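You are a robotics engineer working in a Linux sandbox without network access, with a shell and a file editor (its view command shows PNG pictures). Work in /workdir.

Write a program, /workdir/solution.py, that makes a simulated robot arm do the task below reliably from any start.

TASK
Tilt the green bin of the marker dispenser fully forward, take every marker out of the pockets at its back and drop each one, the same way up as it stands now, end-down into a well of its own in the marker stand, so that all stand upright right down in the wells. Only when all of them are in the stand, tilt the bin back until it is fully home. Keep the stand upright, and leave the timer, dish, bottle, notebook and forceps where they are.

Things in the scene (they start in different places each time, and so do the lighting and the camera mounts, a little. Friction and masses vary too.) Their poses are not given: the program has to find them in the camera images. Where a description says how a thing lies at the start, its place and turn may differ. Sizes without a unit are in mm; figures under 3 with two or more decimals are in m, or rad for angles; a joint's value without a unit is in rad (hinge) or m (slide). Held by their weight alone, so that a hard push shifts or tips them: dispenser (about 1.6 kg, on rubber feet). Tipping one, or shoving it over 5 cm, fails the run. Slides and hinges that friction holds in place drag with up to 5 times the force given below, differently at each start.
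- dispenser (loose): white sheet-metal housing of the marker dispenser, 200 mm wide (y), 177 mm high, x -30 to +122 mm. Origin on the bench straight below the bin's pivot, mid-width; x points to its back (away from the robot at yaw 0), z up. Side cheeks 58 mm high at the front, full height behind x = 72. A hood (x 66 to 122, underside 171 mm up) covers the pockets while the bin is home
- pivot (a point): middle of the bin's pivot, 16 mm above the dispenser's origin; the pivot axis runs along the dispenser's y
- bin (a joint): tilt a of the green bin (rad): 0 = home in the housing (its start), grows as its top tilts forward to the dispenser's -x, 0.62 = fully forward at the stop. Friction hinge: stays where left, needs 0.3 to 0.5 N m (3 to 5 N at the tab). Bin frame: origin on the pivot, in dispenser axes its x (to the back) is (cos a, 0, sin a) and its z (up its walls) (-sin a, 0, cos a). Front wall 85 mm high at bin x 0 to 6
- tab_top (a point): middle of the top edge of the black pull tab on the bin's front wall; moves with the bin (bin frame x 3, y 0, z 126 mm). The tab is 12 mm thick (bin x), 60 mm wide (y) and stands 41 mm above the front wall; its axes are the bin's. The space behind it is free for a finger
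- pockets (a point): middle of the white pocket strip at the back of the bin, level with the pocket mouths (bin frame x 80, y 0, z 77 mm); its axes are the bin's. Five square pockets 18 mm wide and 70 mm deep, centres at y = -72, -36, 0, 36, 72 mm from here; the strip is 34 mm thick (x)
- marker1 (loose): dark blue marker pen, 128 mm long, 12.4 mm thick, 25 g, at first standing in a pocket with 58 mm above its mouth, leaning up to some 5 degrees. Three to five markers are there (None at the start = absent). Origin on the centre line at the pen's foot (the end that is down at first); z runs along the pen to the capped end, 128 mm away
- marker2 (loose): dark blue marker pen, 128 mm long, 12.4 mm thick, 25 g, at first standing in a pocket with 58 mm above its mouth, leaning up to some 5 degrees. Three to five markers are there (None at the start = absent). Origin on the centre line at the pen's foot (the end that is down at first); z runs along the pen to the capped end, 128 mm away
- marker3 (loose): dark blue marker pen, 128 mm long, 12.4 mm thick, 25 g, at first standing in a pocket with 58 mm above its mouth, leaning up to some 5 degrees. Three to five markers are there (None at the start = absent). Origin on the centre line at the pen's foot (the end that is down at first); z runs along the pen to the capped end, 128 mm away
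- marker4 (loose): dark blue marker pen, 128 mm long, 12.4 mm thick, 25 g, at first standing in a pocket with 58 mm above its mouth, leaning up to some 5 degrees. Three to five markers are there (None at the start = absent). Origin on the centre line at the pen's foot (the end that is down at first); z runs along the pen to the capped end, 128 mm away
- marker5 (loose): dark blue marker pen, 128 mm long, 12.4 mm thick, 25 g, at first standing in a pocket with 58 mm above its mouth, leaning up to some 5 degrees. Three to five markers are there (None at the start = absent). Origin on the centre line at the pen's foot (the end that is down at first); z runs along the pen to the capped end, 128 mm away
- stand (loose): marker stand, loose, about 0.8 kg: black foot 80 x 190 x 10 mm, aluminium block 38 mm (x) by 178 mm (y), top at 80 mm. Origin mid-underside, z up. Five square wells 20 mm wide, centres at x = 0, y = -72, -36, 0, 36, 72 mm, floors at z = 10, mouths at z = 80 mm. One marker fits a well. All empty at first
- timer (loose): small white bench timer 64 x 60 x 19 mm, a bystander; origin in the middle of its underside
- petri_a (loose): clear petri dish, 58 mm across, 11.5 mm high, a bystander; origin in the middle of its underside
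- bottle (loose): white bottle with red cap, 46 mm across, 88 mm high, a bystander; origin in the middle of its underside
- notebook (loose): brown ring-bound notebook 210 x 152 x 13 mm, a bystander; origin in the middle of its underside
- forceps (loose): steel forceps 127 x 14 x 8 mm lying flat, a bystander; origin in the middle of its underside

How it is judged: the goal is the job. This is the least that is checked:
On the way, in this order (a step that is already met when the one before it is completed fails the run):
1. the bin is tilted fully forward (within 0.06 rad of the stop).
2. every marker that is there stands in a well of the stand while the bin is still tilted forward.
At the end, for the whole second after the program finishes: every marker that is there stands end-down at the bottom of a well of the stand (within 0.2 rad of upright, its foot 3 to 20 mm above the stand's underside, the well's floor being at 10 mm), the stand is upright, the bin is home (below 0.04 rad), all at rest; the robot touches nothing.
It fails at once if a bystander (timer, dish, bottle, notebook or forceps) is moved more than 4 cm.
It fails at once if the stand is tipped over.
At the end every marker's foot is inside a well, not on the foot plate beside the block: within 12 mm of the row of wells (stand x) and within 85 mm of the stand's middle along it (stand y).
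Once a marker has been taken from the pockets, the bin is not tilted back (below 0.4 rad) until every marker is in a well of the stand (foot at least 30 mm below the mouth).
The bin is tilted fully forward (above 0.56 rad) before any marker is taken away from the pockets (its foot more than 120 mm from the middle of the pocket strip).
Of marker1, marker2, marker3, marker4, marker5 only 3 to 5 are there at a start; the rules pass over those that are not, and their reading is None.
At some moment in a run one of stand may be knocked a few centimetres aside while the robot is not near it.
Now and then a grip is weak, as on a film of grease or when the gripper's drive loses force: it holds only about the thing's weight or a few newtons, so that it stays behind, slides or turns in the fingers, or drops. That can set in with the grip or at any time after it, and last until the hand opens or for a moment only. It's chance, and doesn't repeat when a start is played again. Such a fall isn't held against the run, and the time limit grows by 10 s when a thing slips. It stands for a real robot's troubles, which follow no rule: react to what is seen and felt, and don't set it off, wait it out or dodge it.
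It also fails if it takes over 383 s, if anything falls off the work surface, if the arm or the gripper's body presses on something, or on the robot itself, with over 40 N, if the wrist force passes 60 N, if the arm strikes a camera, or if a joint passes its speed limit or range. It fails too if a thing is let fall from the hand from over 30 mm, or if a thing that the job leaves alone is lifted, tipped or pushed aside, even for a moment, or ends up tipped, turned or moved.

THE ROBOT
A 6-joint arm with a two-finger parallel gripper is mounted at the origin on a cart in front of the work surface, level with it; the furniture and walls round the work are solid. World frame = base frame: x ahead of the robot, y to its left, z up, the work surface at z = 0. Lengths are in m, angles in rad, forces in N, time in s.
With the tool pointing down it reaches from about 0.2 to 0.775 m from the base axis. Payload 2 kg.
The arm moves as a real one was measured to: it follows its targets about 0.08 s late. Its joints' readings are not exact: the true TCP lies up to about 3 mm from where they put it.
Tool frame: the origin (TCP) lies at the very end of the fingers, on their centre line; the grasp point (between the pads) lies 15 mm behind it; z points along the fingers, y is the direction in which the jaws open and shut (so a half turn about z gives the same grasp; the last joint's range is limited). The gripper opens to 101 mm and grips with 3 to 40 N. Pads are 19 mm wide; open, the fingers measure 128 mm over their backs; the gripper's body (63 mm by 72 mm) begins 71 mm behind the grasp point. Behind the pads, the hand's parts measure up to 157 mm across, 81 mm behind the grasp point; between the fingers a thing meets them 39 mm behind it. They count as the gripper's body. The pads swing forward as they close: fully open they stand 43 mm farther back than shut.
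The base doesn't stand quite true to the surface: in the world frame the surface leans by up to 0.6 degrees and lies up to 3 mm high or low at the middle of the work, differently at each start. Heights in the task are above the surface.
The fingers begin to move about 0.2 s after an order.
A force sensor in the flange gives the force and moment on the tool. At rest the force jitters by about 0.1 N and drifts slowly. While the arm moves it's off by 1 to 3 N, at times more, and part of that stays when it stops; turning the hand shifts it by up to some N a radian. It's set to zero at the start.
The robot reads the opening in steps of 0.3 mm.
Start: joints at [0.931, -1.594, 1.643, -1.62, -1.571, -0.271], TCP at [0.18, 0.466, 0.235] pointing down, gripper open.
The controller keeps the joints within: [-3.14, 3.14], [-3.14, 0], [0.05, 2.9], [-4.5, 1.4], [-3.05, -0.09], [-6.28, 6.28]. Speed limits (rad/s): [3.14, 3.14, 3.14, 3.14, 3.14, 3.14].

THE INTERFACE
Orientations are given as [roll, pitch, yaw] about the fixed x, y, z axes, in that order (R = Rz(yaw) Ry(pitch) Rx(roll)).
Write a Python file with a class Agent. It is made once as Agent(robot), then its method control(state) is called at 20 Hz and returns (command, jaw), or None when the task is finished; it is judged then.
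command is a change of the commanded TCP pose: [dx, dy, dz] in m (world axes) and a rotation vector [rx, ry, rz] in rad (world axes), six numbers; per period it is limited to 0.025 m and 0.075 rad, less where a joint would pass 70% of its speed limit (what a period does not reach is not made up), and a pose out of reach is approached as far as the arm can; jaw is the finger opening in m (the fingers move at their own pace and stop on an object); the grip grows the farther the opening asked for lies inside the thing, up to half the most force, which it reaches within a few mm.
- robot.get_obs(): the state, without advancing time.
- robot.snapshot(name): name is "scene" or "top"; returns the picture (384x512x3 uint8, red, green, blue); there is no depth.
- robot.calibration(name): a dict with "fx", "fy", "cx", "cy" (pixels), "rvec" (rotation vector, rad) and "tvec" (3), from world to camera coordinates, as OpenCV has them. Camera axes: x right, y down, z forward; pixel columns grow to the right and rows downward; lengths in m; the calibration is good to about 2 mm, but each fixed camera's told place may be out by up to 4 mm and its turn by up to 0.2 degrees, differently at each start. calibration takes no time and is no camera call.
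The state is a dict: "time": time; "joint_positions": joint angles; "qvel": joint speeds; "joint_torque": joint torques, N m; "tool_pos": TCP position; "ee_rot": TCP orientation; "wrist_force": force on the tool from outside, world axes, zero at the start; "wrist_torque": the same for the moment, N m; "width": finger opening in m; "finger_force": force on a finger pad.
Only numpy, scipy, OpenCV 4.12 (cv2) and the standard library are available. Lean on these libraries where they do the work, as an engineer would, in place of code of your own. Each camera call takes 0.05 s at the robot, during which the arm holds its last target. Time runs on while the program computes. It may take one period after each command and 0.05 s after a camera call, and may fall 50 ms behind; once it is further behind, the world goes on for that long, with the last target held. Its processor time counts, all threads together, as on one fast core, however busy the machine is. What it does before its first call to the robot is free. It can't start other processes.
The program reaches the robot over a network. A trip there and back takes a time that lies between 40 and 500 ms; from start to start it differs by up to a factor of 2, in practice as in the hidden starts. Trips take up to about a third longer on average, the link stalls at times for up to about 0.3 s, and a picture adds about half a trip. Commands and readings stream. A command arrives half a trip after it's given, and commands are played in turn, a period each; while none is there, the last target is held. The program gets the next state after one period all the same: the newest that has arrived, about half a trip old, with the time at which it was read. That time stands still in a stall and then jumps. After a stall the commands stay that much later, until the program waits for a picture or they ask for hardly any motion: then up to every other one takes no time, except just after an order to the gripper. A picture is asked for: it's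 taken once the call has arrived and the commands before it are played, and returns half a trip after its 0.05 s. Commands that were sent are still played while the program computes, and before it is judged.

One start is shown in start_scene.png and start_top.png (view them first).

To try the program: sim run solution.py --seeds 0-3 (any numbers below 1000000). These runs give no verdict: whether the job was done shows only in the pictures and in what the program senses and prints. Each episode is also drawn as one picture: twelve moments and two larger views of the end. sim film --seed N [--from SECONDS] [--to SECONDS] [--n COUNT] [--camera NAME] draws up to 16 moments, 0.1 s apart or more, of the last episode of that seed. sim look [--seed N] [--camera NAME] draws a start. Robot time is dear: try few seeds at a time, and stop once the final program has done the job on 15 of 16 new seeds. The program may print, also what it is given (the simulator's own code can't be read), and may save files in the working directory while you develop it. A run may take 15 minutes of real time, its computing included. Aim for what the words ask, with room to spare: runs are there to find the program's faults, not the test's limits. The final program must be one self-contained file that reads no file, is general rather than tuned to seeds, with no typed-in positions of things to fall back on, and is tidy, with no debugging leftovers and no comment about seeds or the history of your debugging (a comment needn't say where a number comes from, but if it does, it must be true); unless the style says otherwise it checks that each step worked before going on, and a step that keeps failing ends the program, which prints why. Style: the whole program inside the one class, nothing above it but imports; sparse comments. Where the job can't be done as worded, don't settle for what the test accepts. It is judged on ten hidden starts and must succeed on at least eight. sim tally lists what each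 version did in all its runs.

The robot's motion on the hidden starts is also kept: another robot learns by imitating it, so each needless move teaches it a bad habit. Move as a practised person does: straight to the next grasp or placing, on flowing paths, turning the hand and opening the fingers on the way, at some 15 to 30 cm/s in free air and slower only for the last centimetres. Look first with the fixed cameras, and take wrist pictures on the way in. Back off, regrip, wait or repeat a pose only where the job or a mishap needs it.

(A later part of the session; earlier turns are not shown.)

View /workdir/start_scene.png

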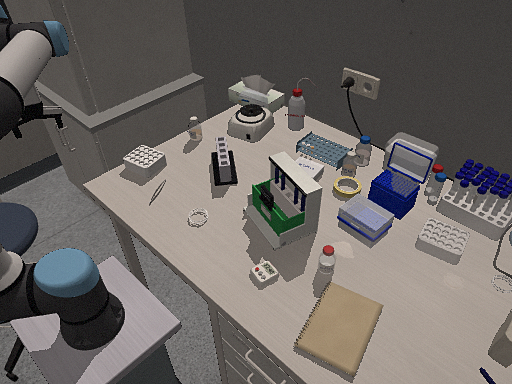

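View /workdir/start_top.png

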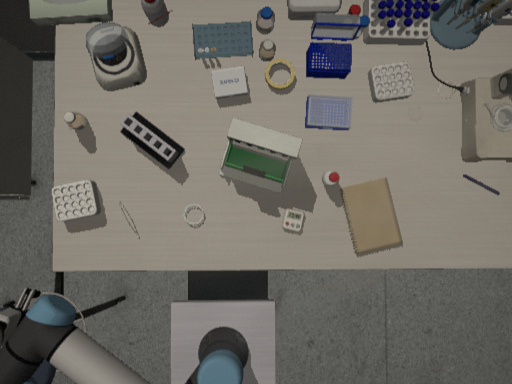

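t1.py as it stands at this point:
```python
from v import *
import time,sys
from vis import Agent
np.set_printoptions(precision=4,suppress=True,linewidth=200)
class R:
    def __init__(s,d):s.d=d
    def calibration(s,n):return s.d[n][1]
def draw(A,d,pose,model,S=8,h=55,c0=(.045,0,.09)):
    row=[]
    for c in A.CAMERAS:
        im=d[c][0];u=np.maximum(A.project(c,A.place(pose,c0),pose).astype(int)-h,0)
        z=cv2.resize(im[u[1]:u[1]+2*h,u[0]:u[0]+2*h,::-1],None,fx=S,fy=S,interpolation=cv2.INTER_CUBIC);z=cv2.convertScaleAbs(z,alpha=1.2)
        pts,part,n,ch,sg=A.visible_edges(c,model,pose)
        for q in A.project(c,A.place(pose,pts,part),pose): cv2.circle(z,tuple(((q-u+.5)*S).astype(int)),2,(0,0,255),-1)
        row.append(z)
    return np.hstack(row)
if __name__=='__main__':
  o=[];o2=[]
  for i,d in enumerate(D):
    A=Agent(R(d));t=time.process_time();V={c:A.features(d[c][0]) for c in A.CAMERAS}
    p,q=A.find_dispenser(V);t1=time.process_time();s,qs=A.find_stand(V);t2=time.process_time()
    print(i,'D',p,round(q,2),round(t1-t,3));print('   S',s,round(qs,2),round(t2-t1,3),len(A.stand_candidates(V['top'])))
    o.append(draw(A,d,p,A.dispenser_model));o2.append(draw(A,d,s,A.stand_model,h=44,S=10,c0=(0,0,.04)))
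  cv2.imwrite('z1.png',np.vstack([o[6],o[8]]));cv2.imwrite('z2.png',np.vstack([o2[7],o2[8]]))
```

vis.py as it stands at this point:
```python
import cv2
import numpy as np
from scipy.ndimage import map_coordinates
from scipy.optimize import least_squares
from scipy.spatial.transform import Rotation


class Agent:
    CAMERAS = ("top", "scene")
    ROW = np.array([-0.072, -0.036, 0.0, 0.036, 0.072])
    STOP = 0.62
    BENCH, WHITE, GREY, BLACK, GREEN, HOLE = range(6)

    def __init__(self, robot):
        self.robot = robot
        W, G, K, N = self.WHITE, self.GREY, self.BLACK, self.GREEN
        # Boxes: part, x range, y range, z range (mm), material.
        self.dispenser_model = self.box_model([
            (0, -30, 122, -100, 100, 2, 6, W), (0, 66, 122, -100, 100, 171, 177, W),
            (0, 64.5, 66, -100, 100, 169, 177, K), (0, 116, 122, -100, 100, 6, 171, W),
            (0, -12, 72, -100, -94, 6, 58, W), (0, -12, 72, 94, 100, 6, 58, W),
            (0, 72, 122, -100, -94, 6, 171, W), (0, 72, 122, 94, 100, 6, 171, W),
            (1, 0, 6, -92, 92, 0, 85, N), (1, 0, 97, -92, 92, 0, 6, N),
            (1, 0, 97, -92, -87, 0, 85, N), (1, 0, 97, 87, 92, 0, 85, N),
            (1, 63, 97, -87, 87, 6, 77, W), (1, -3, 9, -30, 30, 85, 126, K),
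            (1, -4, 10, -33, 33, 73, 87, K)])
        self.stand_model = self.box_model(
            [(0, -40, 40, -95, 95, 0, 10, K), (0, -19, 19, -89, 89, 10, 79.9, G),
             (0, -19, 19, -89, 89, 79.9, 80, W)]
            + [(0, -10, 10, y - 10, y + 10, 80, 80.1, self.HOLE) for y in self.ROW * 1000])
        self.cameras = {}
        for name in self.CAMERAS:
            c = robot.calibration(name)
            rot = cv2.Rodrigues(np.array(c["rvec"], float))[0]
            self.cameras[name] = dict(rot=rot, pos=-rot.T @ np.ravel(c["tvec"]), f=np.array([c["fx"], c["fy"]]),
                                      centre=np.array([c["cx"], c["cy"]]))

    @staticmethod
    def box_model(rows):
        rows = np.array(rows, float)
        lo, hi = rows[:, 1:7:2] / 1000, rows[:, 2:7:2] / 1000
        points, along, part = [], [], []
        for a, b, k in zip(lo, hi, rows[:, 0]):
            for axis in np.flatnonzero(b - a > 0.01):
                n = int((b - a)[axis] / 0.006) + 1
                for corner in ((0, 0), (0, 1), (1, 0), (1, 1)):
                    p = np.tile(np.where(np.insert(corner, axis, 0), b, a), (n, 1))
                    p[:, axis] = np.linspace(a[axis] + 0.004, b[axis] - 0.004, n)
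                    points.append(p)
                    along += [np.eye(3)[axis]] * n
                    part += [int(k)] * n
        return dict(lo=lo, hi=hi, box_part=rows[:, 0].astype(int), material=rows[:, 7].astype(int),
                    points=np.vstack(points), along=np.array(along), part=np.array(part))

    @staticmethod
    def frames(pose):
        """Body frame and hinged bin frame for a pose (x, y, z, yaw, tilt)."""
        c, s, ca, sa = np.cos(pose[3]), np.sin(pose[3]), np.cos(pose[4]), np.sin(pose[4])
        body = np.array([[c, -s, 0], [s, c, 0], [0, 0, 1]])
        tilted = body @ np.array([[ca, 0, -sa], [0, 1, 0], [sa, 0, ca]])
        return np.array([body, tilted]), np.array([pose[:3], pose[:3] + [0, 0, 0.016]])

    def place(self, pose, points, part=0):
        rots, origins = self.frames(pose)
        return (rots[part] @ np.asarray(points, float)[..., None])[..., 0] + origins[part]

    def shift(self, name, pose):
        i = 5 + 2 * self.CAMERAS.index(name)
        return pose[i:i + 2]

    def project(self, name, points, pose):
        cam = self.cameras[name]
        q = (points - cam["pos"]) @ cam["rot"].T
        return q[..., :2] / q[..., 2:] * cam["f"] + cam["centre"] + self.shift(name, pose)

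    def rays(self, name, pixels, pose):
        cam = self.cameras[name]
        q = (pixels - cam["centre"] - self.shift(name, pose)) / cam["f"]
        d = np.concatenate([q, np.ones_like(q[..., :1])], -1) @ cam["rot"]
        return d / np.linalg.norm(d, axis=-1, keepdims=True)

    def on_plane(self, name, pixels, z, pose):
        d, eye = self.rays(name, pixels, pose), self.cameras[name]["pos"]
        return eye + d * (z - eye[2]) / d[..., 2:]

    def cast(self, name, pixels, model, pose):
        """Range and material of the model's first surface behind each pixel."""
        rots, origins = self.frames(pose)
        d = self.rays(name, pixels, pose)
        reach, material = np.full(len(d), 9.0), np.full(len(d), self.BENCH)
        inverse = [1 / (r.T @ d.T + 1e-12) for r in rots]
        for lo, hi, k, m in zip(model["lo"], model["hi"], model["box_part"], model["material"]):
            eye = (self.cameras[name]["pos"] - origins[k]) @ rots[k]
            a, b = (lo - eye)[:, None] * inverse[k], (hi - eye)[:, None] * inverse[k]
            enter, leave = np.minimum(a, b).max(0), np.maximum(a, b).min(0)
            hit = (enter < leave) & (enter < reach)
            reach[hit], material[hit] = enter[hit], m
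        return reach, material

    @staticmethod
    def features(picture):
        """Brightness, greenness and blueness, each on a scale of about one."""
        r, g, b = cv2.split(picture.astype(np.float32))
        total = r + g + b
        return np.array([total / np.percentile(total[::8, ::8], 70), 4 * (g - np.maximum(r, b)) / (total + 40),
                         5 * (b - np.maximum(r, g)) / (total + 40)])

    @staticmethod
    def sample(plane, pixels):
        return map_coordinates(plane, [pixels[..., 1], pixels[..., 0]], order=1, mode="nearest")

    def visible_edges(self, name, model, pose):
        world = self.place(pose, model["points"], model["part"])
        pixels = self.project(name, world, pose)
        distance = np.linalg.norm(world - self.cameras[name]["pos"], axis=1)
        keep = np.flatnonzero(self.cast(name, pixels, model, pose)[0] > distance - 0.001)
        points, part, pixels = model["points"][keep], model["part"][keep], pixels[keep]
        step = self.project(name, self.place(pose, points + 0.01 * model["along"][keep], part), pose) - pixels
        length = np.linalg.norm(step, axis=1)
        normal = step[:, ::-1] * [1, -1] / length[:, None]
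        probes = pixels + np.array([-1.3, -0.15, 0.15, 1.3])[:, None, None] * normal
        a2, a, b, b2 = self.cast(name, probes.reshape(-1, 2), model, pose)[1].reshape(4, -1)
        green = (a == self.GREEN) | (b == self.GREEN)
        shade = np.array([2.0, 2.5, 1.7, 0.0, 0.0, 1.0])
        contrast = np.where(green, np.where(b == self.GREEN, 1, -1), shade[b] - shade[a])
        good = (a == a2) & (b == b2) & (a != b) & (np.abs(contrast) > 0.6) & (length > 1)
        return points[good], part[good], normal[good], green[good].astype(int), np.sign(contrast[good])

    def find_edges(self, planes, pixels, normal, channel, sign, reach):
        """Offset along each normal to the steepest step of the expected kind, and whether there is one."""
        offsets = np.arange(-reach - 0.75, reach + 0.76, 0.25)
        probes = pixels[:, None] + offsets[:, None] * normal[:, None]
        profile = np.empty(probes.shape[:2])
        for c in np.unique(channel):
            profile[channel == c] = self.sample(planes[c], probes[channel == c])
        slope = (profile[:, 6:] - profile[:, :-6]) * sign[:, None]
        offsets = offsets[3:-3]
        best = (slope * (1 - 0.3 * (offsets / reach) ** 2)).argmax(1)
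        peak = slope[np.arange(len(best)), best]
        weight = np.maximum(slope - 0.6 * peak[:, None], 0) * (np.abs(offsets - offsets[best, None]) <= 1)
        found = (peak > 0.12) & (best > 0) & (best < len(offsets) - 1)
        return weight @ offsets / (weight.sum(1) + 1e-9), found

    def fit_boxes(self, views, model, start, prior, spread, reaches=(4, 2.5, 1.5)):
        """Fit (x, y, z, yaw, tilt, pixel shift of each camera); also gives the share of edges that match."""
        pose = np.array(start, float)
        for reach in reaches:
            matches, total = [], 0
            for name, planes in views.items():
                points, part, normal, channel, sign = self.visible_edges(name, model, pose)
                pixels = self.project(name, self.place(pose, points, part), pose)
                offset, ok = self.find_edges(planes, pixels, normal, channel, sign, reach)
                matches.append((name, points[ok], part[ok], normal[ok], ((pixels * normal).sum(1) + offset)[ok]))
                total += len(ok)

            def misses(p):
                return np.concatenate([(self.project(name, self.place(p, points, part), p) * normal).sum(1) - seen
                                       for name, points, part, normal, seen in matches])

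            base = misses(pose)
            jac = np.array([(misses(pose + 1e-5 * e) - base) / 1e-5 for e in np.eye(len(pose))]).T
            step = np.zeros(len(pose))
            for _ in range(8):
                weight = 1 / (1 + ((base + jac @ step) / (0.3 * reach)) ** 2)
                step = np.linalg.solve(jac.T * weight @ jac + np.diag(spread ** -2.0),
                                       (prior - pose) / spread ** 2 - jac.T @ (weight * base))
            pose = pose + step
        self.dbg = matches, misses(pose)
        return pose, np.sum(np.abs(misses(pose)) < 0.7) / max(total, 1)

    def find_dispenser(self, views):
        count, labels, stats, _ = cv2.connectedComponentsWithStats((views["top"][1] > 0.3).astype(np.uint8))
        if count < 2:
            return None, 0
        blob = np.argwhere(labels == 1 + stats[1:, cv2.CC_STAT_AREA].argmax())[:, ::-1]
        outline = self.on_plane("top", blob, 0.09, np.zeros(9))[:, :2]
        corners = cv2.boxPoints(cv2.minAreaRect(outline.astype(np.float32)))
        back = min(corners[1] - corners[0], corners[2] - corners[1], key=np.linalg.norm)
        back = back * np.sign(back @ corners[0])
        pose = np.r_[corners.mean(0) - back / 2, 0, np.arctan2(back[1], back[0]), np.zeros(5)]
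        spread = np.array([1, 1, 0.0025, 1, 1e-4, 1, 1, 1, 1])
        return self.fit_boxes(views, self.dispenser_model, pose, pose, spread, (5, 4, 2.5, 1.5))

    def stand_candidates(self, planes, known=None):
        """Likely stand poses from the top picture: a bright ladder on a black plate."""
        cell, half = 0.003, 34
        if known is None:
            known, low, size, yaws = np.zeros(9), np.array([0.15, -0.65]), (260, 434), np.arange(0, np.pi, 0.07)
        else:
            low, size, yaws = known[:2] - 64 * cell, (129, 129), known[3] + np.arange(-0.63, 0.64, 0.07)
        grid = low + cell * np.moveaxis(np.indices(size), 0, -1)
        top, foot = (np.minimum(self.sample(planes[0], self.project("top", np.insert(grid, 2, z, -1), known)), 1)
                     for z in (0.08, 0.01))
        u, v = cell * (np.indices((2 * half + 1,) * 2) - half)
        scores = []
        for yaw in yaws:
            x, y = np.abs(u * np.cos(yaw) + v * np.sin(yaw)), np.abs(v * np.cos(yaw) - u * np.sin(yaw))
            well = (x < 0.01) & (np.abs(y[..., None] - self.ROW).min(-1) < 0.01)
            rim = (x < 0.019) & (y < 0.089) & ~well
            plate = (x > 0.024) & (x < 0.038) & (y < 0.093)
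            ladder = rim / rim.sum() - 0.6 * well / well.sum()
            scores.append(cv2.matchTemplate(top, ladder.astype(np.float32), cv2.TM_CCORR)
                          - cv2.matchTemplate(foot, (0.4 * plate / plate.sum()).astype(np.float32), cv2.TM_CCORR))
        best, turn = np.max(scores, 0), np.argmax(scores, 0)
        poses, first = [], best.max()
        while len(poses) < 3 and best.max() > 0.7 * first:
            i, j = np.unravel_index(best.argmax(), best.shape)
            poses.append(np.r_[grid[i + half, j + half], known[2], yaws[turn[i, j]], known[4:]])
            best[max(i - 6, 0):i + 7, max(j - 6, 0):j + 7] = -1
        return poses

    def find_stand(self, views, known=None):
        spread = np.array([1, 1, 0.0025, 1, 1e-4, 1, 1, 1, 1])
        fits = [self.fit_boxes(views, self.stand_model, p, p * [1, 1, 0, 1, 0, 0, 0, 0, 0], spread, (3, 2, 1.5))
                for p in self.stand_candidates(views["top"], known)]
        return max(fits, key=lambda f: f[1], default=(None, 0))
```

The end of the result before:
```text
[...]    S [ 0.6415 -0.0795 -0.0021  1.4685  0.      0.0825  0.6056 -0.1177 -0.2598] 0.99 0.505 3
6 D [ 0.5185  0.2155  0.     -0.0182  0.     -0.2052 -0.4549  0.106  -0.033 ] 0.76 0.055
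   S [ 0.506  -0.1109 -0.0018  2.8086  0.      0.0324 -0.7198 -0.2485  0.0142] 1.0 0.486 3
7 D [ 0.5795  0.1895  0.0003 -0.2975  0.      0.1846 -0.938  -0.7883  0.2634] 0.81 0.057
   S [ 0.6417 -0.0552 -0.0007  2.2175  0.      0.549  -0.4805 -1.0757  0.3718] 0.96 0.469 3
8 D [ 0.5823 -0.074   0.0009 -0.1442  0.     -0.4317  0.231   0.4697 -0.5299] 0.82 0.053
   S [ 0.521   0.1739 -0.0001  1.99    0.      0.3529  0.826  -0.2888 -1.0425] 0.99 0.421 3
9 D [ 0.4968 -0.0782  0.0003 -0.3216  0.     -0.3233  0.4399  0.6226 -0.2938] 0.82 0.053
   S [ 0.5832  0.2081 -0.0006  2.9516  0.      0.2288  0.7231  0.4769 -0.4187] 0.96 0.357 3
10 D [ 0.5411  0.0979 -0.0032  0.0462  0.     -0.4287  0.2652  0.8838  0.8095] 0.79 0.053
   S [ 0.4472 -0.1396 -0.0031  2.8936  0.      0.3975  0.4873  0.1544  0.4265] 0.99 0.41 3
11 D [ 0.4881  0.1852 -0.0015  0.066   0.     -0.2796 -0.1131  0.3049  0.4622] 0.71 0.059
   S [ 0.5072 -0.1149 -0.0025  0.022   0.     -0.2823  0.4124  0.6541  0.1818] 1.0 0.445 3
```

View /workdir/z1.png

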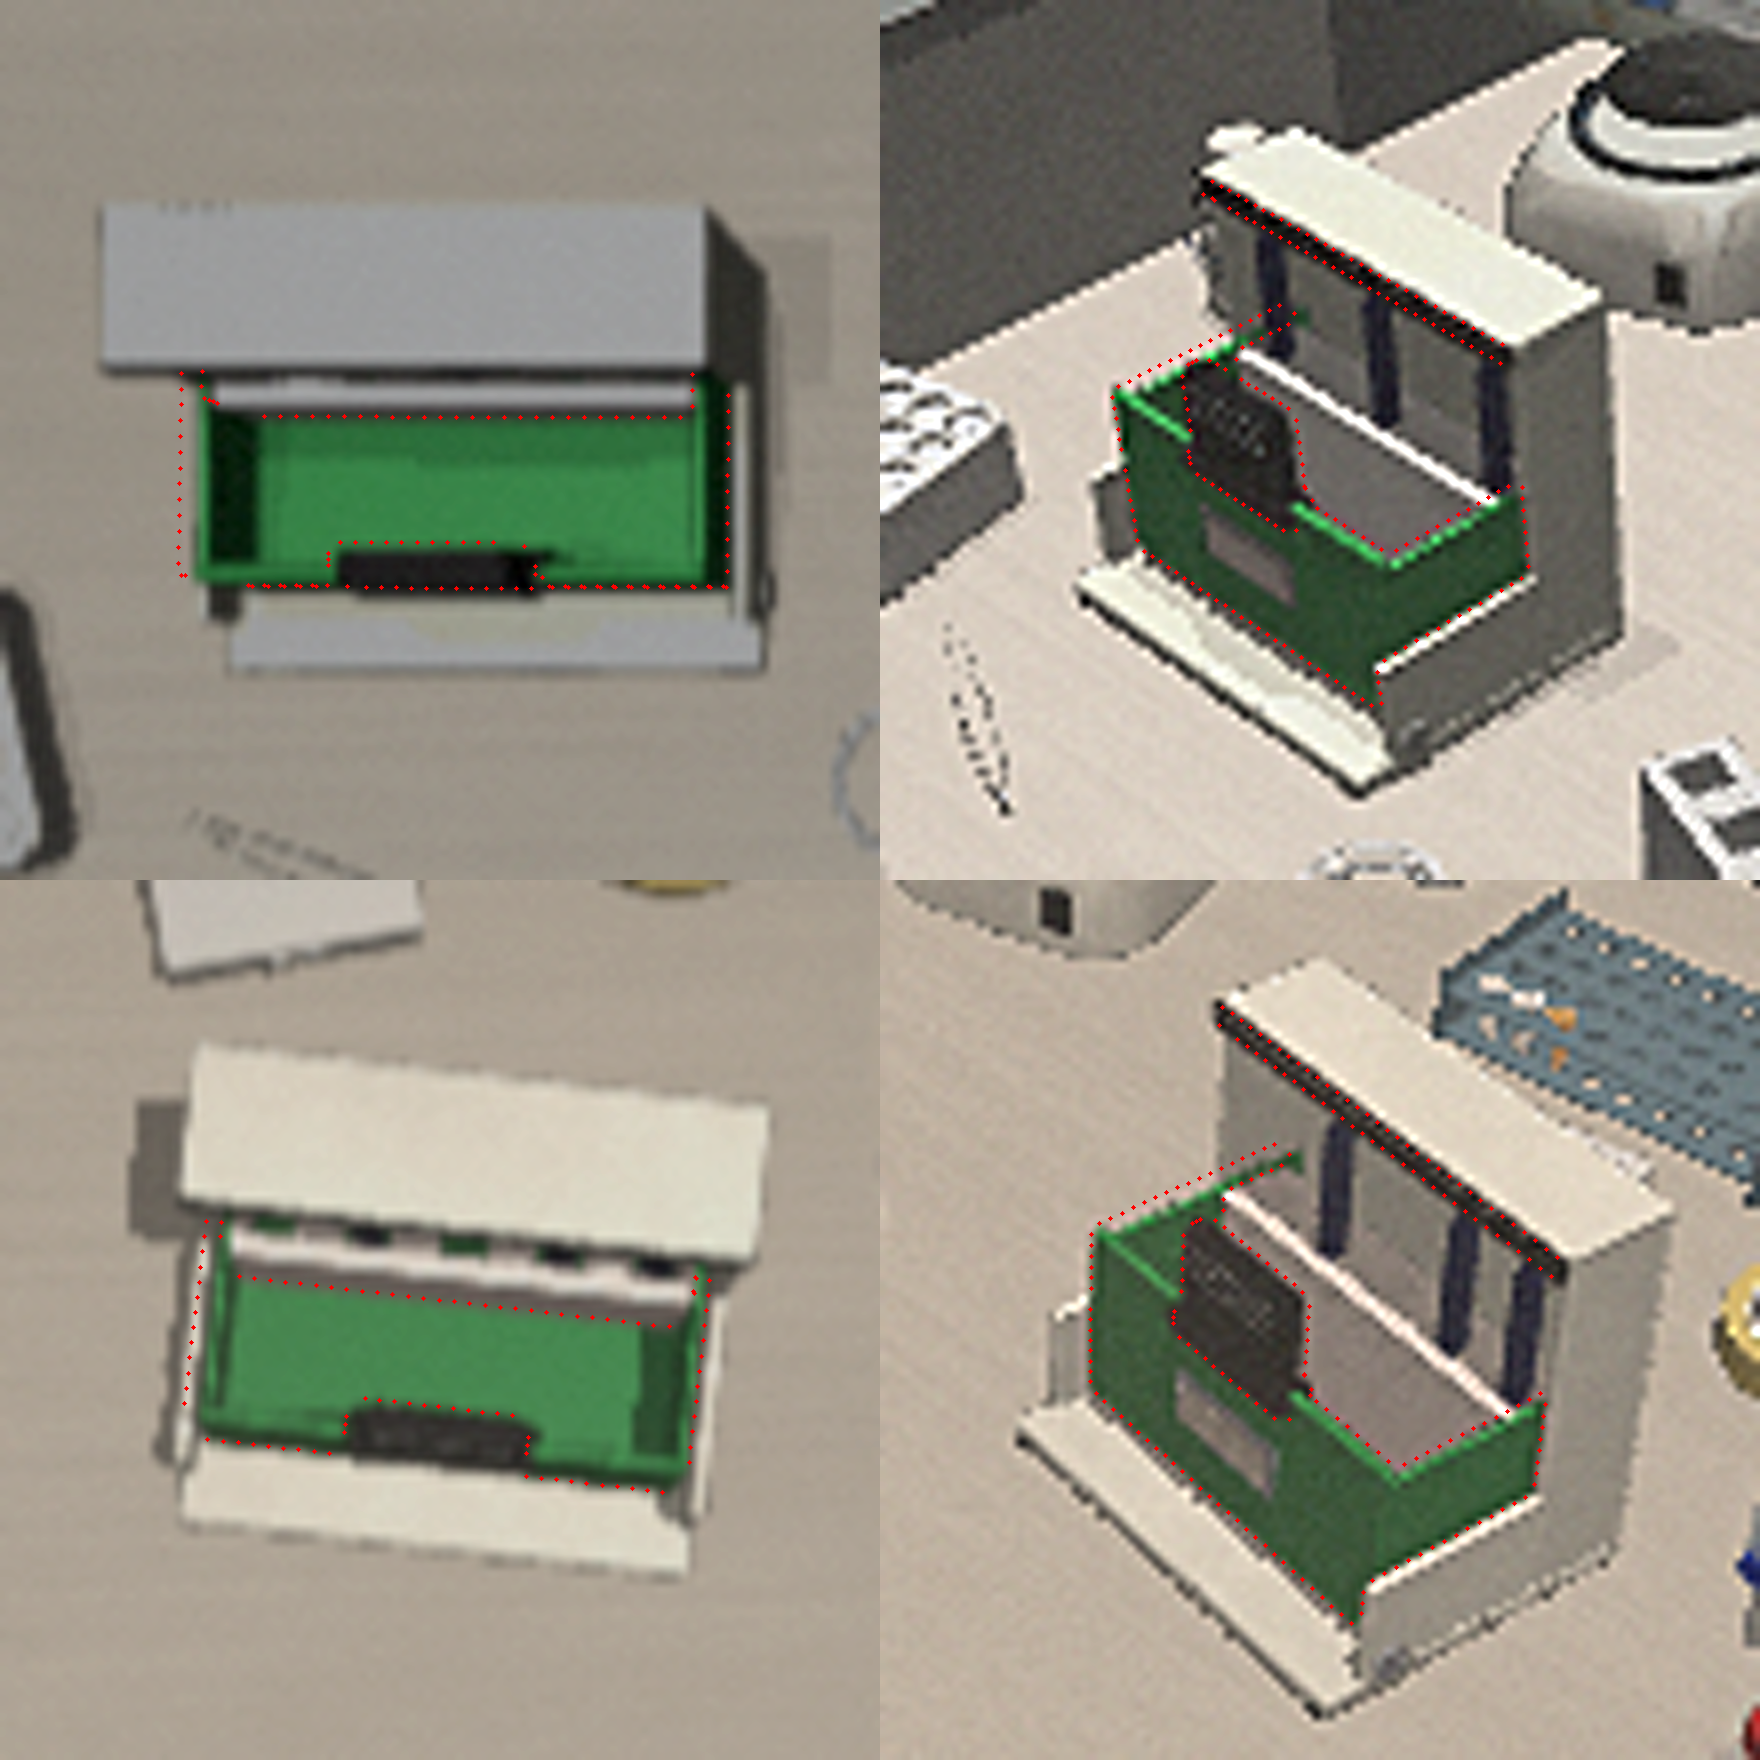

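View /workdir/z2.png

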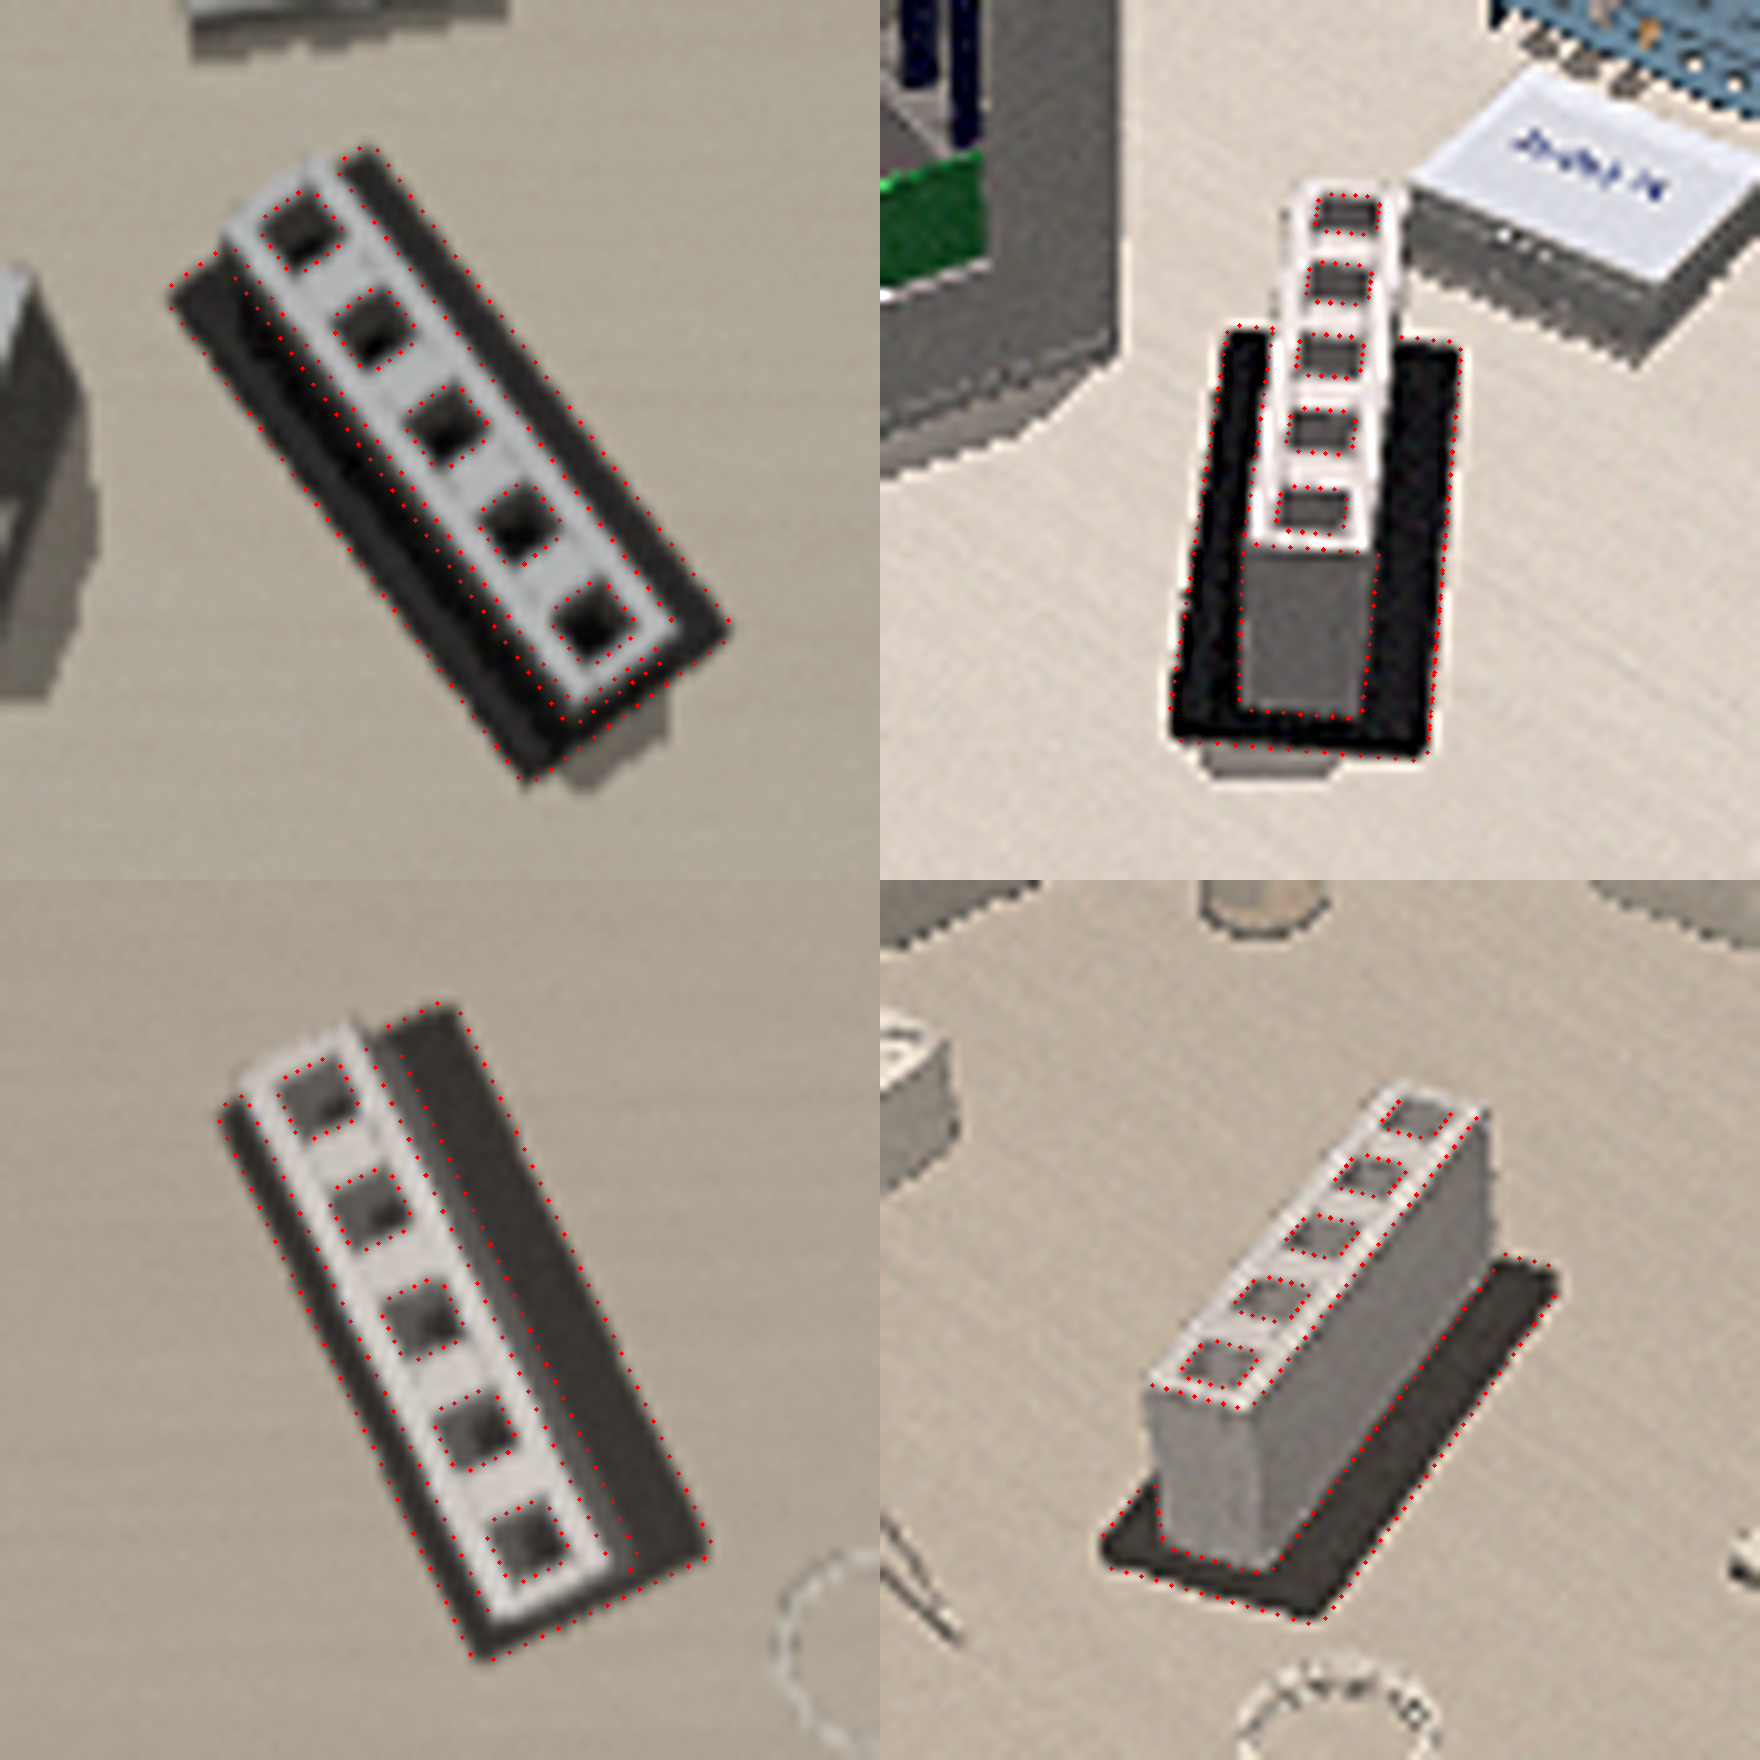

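```bash
cd /workdir; sed -i 's/np.abs(contrast) > 0.6/np.abs(contrast) > 0.4/' vis.py; cat > t2.py <<'E'
from t1 import *
As=[Agent(R(d)) for d in D];Vs=[{c:A.features(d[c][0]) for c in A.CAMERAS} for A,d in zip(As,D)]
P=dict(hw=89,wt=4,sh=85,ck=94,cx=-12,bz=6,sx=64.5,sz=169,cw=33,cz=73,cz2=87,cf=-4,cb=10,fl=6,bl=97)
def mk(hw,wt,sh,ck,cx,bz,sx,sz,cw,cz,cz2,cf,cb,fl,bl):
    W,G,K,N=1,2,3,4
    return Agent.box_model([
            (0, -30, 122, -100, 100, 2, bz, G), (0, 66, 122, -100, 100, 176.9, 177, W),
            (0, sx, 66, -100, 100, sz, 177, K), (0, 116, 122, -100, 100, 6, 176.9, G),
            (0, cx, 72, -100, -ck, 6, 58, G), (0, cx, 72, ck, 100, 6, 58, G),
            (0, 72, 122, -100, -ck, 6, 176.9, G), (0, 72, 122, ck, 100, 6, 176.9, G),
            (1, 0, 6, -hw, hw, 0, 85, N), (1, 0, bl, -hw, hw, 0, fl, N),
            (1, 0, bl, -hw, wt-hw, 0, sh, N), (1, 0, bl, hw-wt, hw, 0, sh, N),
            (1, 63, 97, wt-hw, hw-wt, 6, 77, G), (1, -3, 9, -30, 30, 85, 126, K),
            (1, cf, cb, -cw, cw, cz, cz2, K)])
def sc(P):
    m=mk(**P);s=0
    for A,V,p in zip(As,Vs,ps):
        A.fit_boxes(V,m,p,p,np.array([1,1,.0025,1,1e-4,1,1,1,1]),(2,1.5));r=A.dbg[1];s+=np.mean(np.exp(-r**2/.5))
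    return s/12
for it in range(2):
    ps=[]
    for A,V in zip(As,Vs): A.dispenser_model=mk(**P);ps.append(A.find_dispenser(V)[0])
    for k in P:
        vals=P[k]+np.array([-2,-1,0,1,2.]);
        if k=='sx': vals=np.minimum(vals,65.5)
        s=[sc({**P,k:v}) for v in vals];P[k]=vals[np.argmax(s)];print(k,P[k],np.round(s,3))
print(P)
o=[]
for A,V,d in zip(As,Vs,D):
    A.dispenser_model=mk(**P);p,q=A.find_dispenser(V);print(p,q);o.append(draw(A,d,p,A.dispenser_model))
cv2.imwrite('z1.png',np.vstack([o[0],o[9]]))
E
OMP_NUM_THREADS=1 OPENBLAS_NUM_THREADS=1 python3 t2.py
```

View /workdir/z1.png

```text
hw 88.0 [0.72  0.722 0.719 0.718 0.719]
wt 5.0 [0.723 0.722 0.722 0.724 0.724]
sh 87.0 [0.724 0.723 0.724 0.726 0.729]
ck 95.0 [0.716 0.724 0.729 0.731 0.729]
cx -13.0 [0.73  0.732 0.731 0.731 0.73 ]
bz 4.0 [0.732 0.732 0.732 0.731 0.731]
sx 64.5 [0.717 0.723 0.732 0.709 0.709]
sz 167.0 [0.739 0.737 0.732 0.724 0.718]
cw 33.0 [0.738 0.739 0.739 0.739 0.738]
cz 73.0 [0.735 0.738 0.739 0.739 0.737]
cz2 89.0 [0.738 0.74  0.739 0.74  0.74 ]
cf -4.0 [0.736 0.738 0.74  0.733 0.731]
cb 10.0 [0.739 0.74  0.74  0.739 0.736]
fl 8.0 [0.738 0.738 0.74  0.741 0.744]
bl 95.0 [0.746 0.745 0.744 0.744 0.744]
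hw 88.0 [0.721 0.735 0.749 0.748 0.747]
wt 4.0 [0.75  0.751 0.749 0.747 0.745]
sh 89.0 [0.739 0.744 0.751 0.754 0.756]
ck 95.0 [0.751 0.755 0.756 0.752 0.746]
cx -13.0 [0.755 0.755 0.756 0.756 0.756]
bz 2.0 [0.759 0.756 0.756 0.756 0.756]
sx 64.5 [0.716 0.716 0.759 0.748 0.748]
sz 167.0 [0.752 0.757 0.759 0.756 0.749]
cw 33.0 [0.758 0.758 0.759 0.758 0.757]
cz 73.0 [0.756 0.758 0.759 0.758 0.756]
cz2 89.0 [0.758 0.759 0.759 0.759 0.758]
cf -4.0 [0.756 0.758 0.759 0.753 0.752]
cb 10.0 [0.758 0.759 0.759 0.757 0.756]
fl 10.0 [0.753 0.757 0.759 0.76  0.76 ]
bl 93.0 [0.761 0.761 0.76  0.761 0.76 ]
{'hw': np.float64(88.0), 'wt': np.float64(4.0), 'sh': np.float64(89.0), 'ck': np.float64(95.0), 'cx': np.float64(-13.0), 'bz': np.float64(2.0), 'sx': np.float64(64.5), 'sz': np.float64(167.0), 'cw': np.float64(33.0), 'cz': np.float64(73.0), 'cz2': np.float64(89.0), 'cf': np.float64(-4.0), 'cb': np.float64(10.0), 'fl': np.float64(10.0), 'bl': np.float64(93.0)}
[ 0.5259  0.1209 -0.0037  0.1815  0.     -0.5371  1.1019  0.9762 -0.7604] 0.8753351206434317
[ 0.4985 -0.1463 -0.0033 -0.2796  0.      0.5391 -0.5326 -0.6581 -0.4518] 0.79296875
[ 0.5873 -0.0944  0.0023 -0.063   0.      0.2837 -0.7135 -1.4038 -0.6054] 0.5685483870967742
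[ 0.4935  0.1525 -0.0044  0.1605  0.      1.3194  0.7684  0.0009 -0.4317] 0.8249299719887955
[ 0.5694  0.0179  0.0006 -0.409   0.     -0.3557  0.3336  0.0591 -0.9342] 0.5848032564450475
[ 0.6011  0.1354 -0.0015 -0.1098  0.      0.4466  0.167  -0.7248 -0.3055] 0.6703910614525139
[ 0.5195  0.2146 -0.0019 -0.0172  0.      0.4036 -0.2208 -0.6286 -0.5243] 0.7064471879286695
[ 0.5792  0.1893 -0.0014 -0.2982  0.      0.5447 -0.5787 -0.9214 -0.3025] 0.6890756302521008
[ 0.5809 -0.0758  0.0005 -0.1408  0.     -0.3084  0.4464  0.2702 -1.23  ] 0.8084815321477428
[ 0.4973 -0.0791  0.0001 -0.3168  0.      0.2429  0.8013  0.112  -0.6378] 0.5940460081190798
[ 0.5405  0.0963 -0.0055  0.0531  0.      0.6039  0.7269  0.2716 -0.1515] 0.8708827404479579
[ 0.4857  0.1879 -0.0023  0.0699  0.     -0.0351  0.7059  0.8602  0.1438] 0.7593582887700535
```

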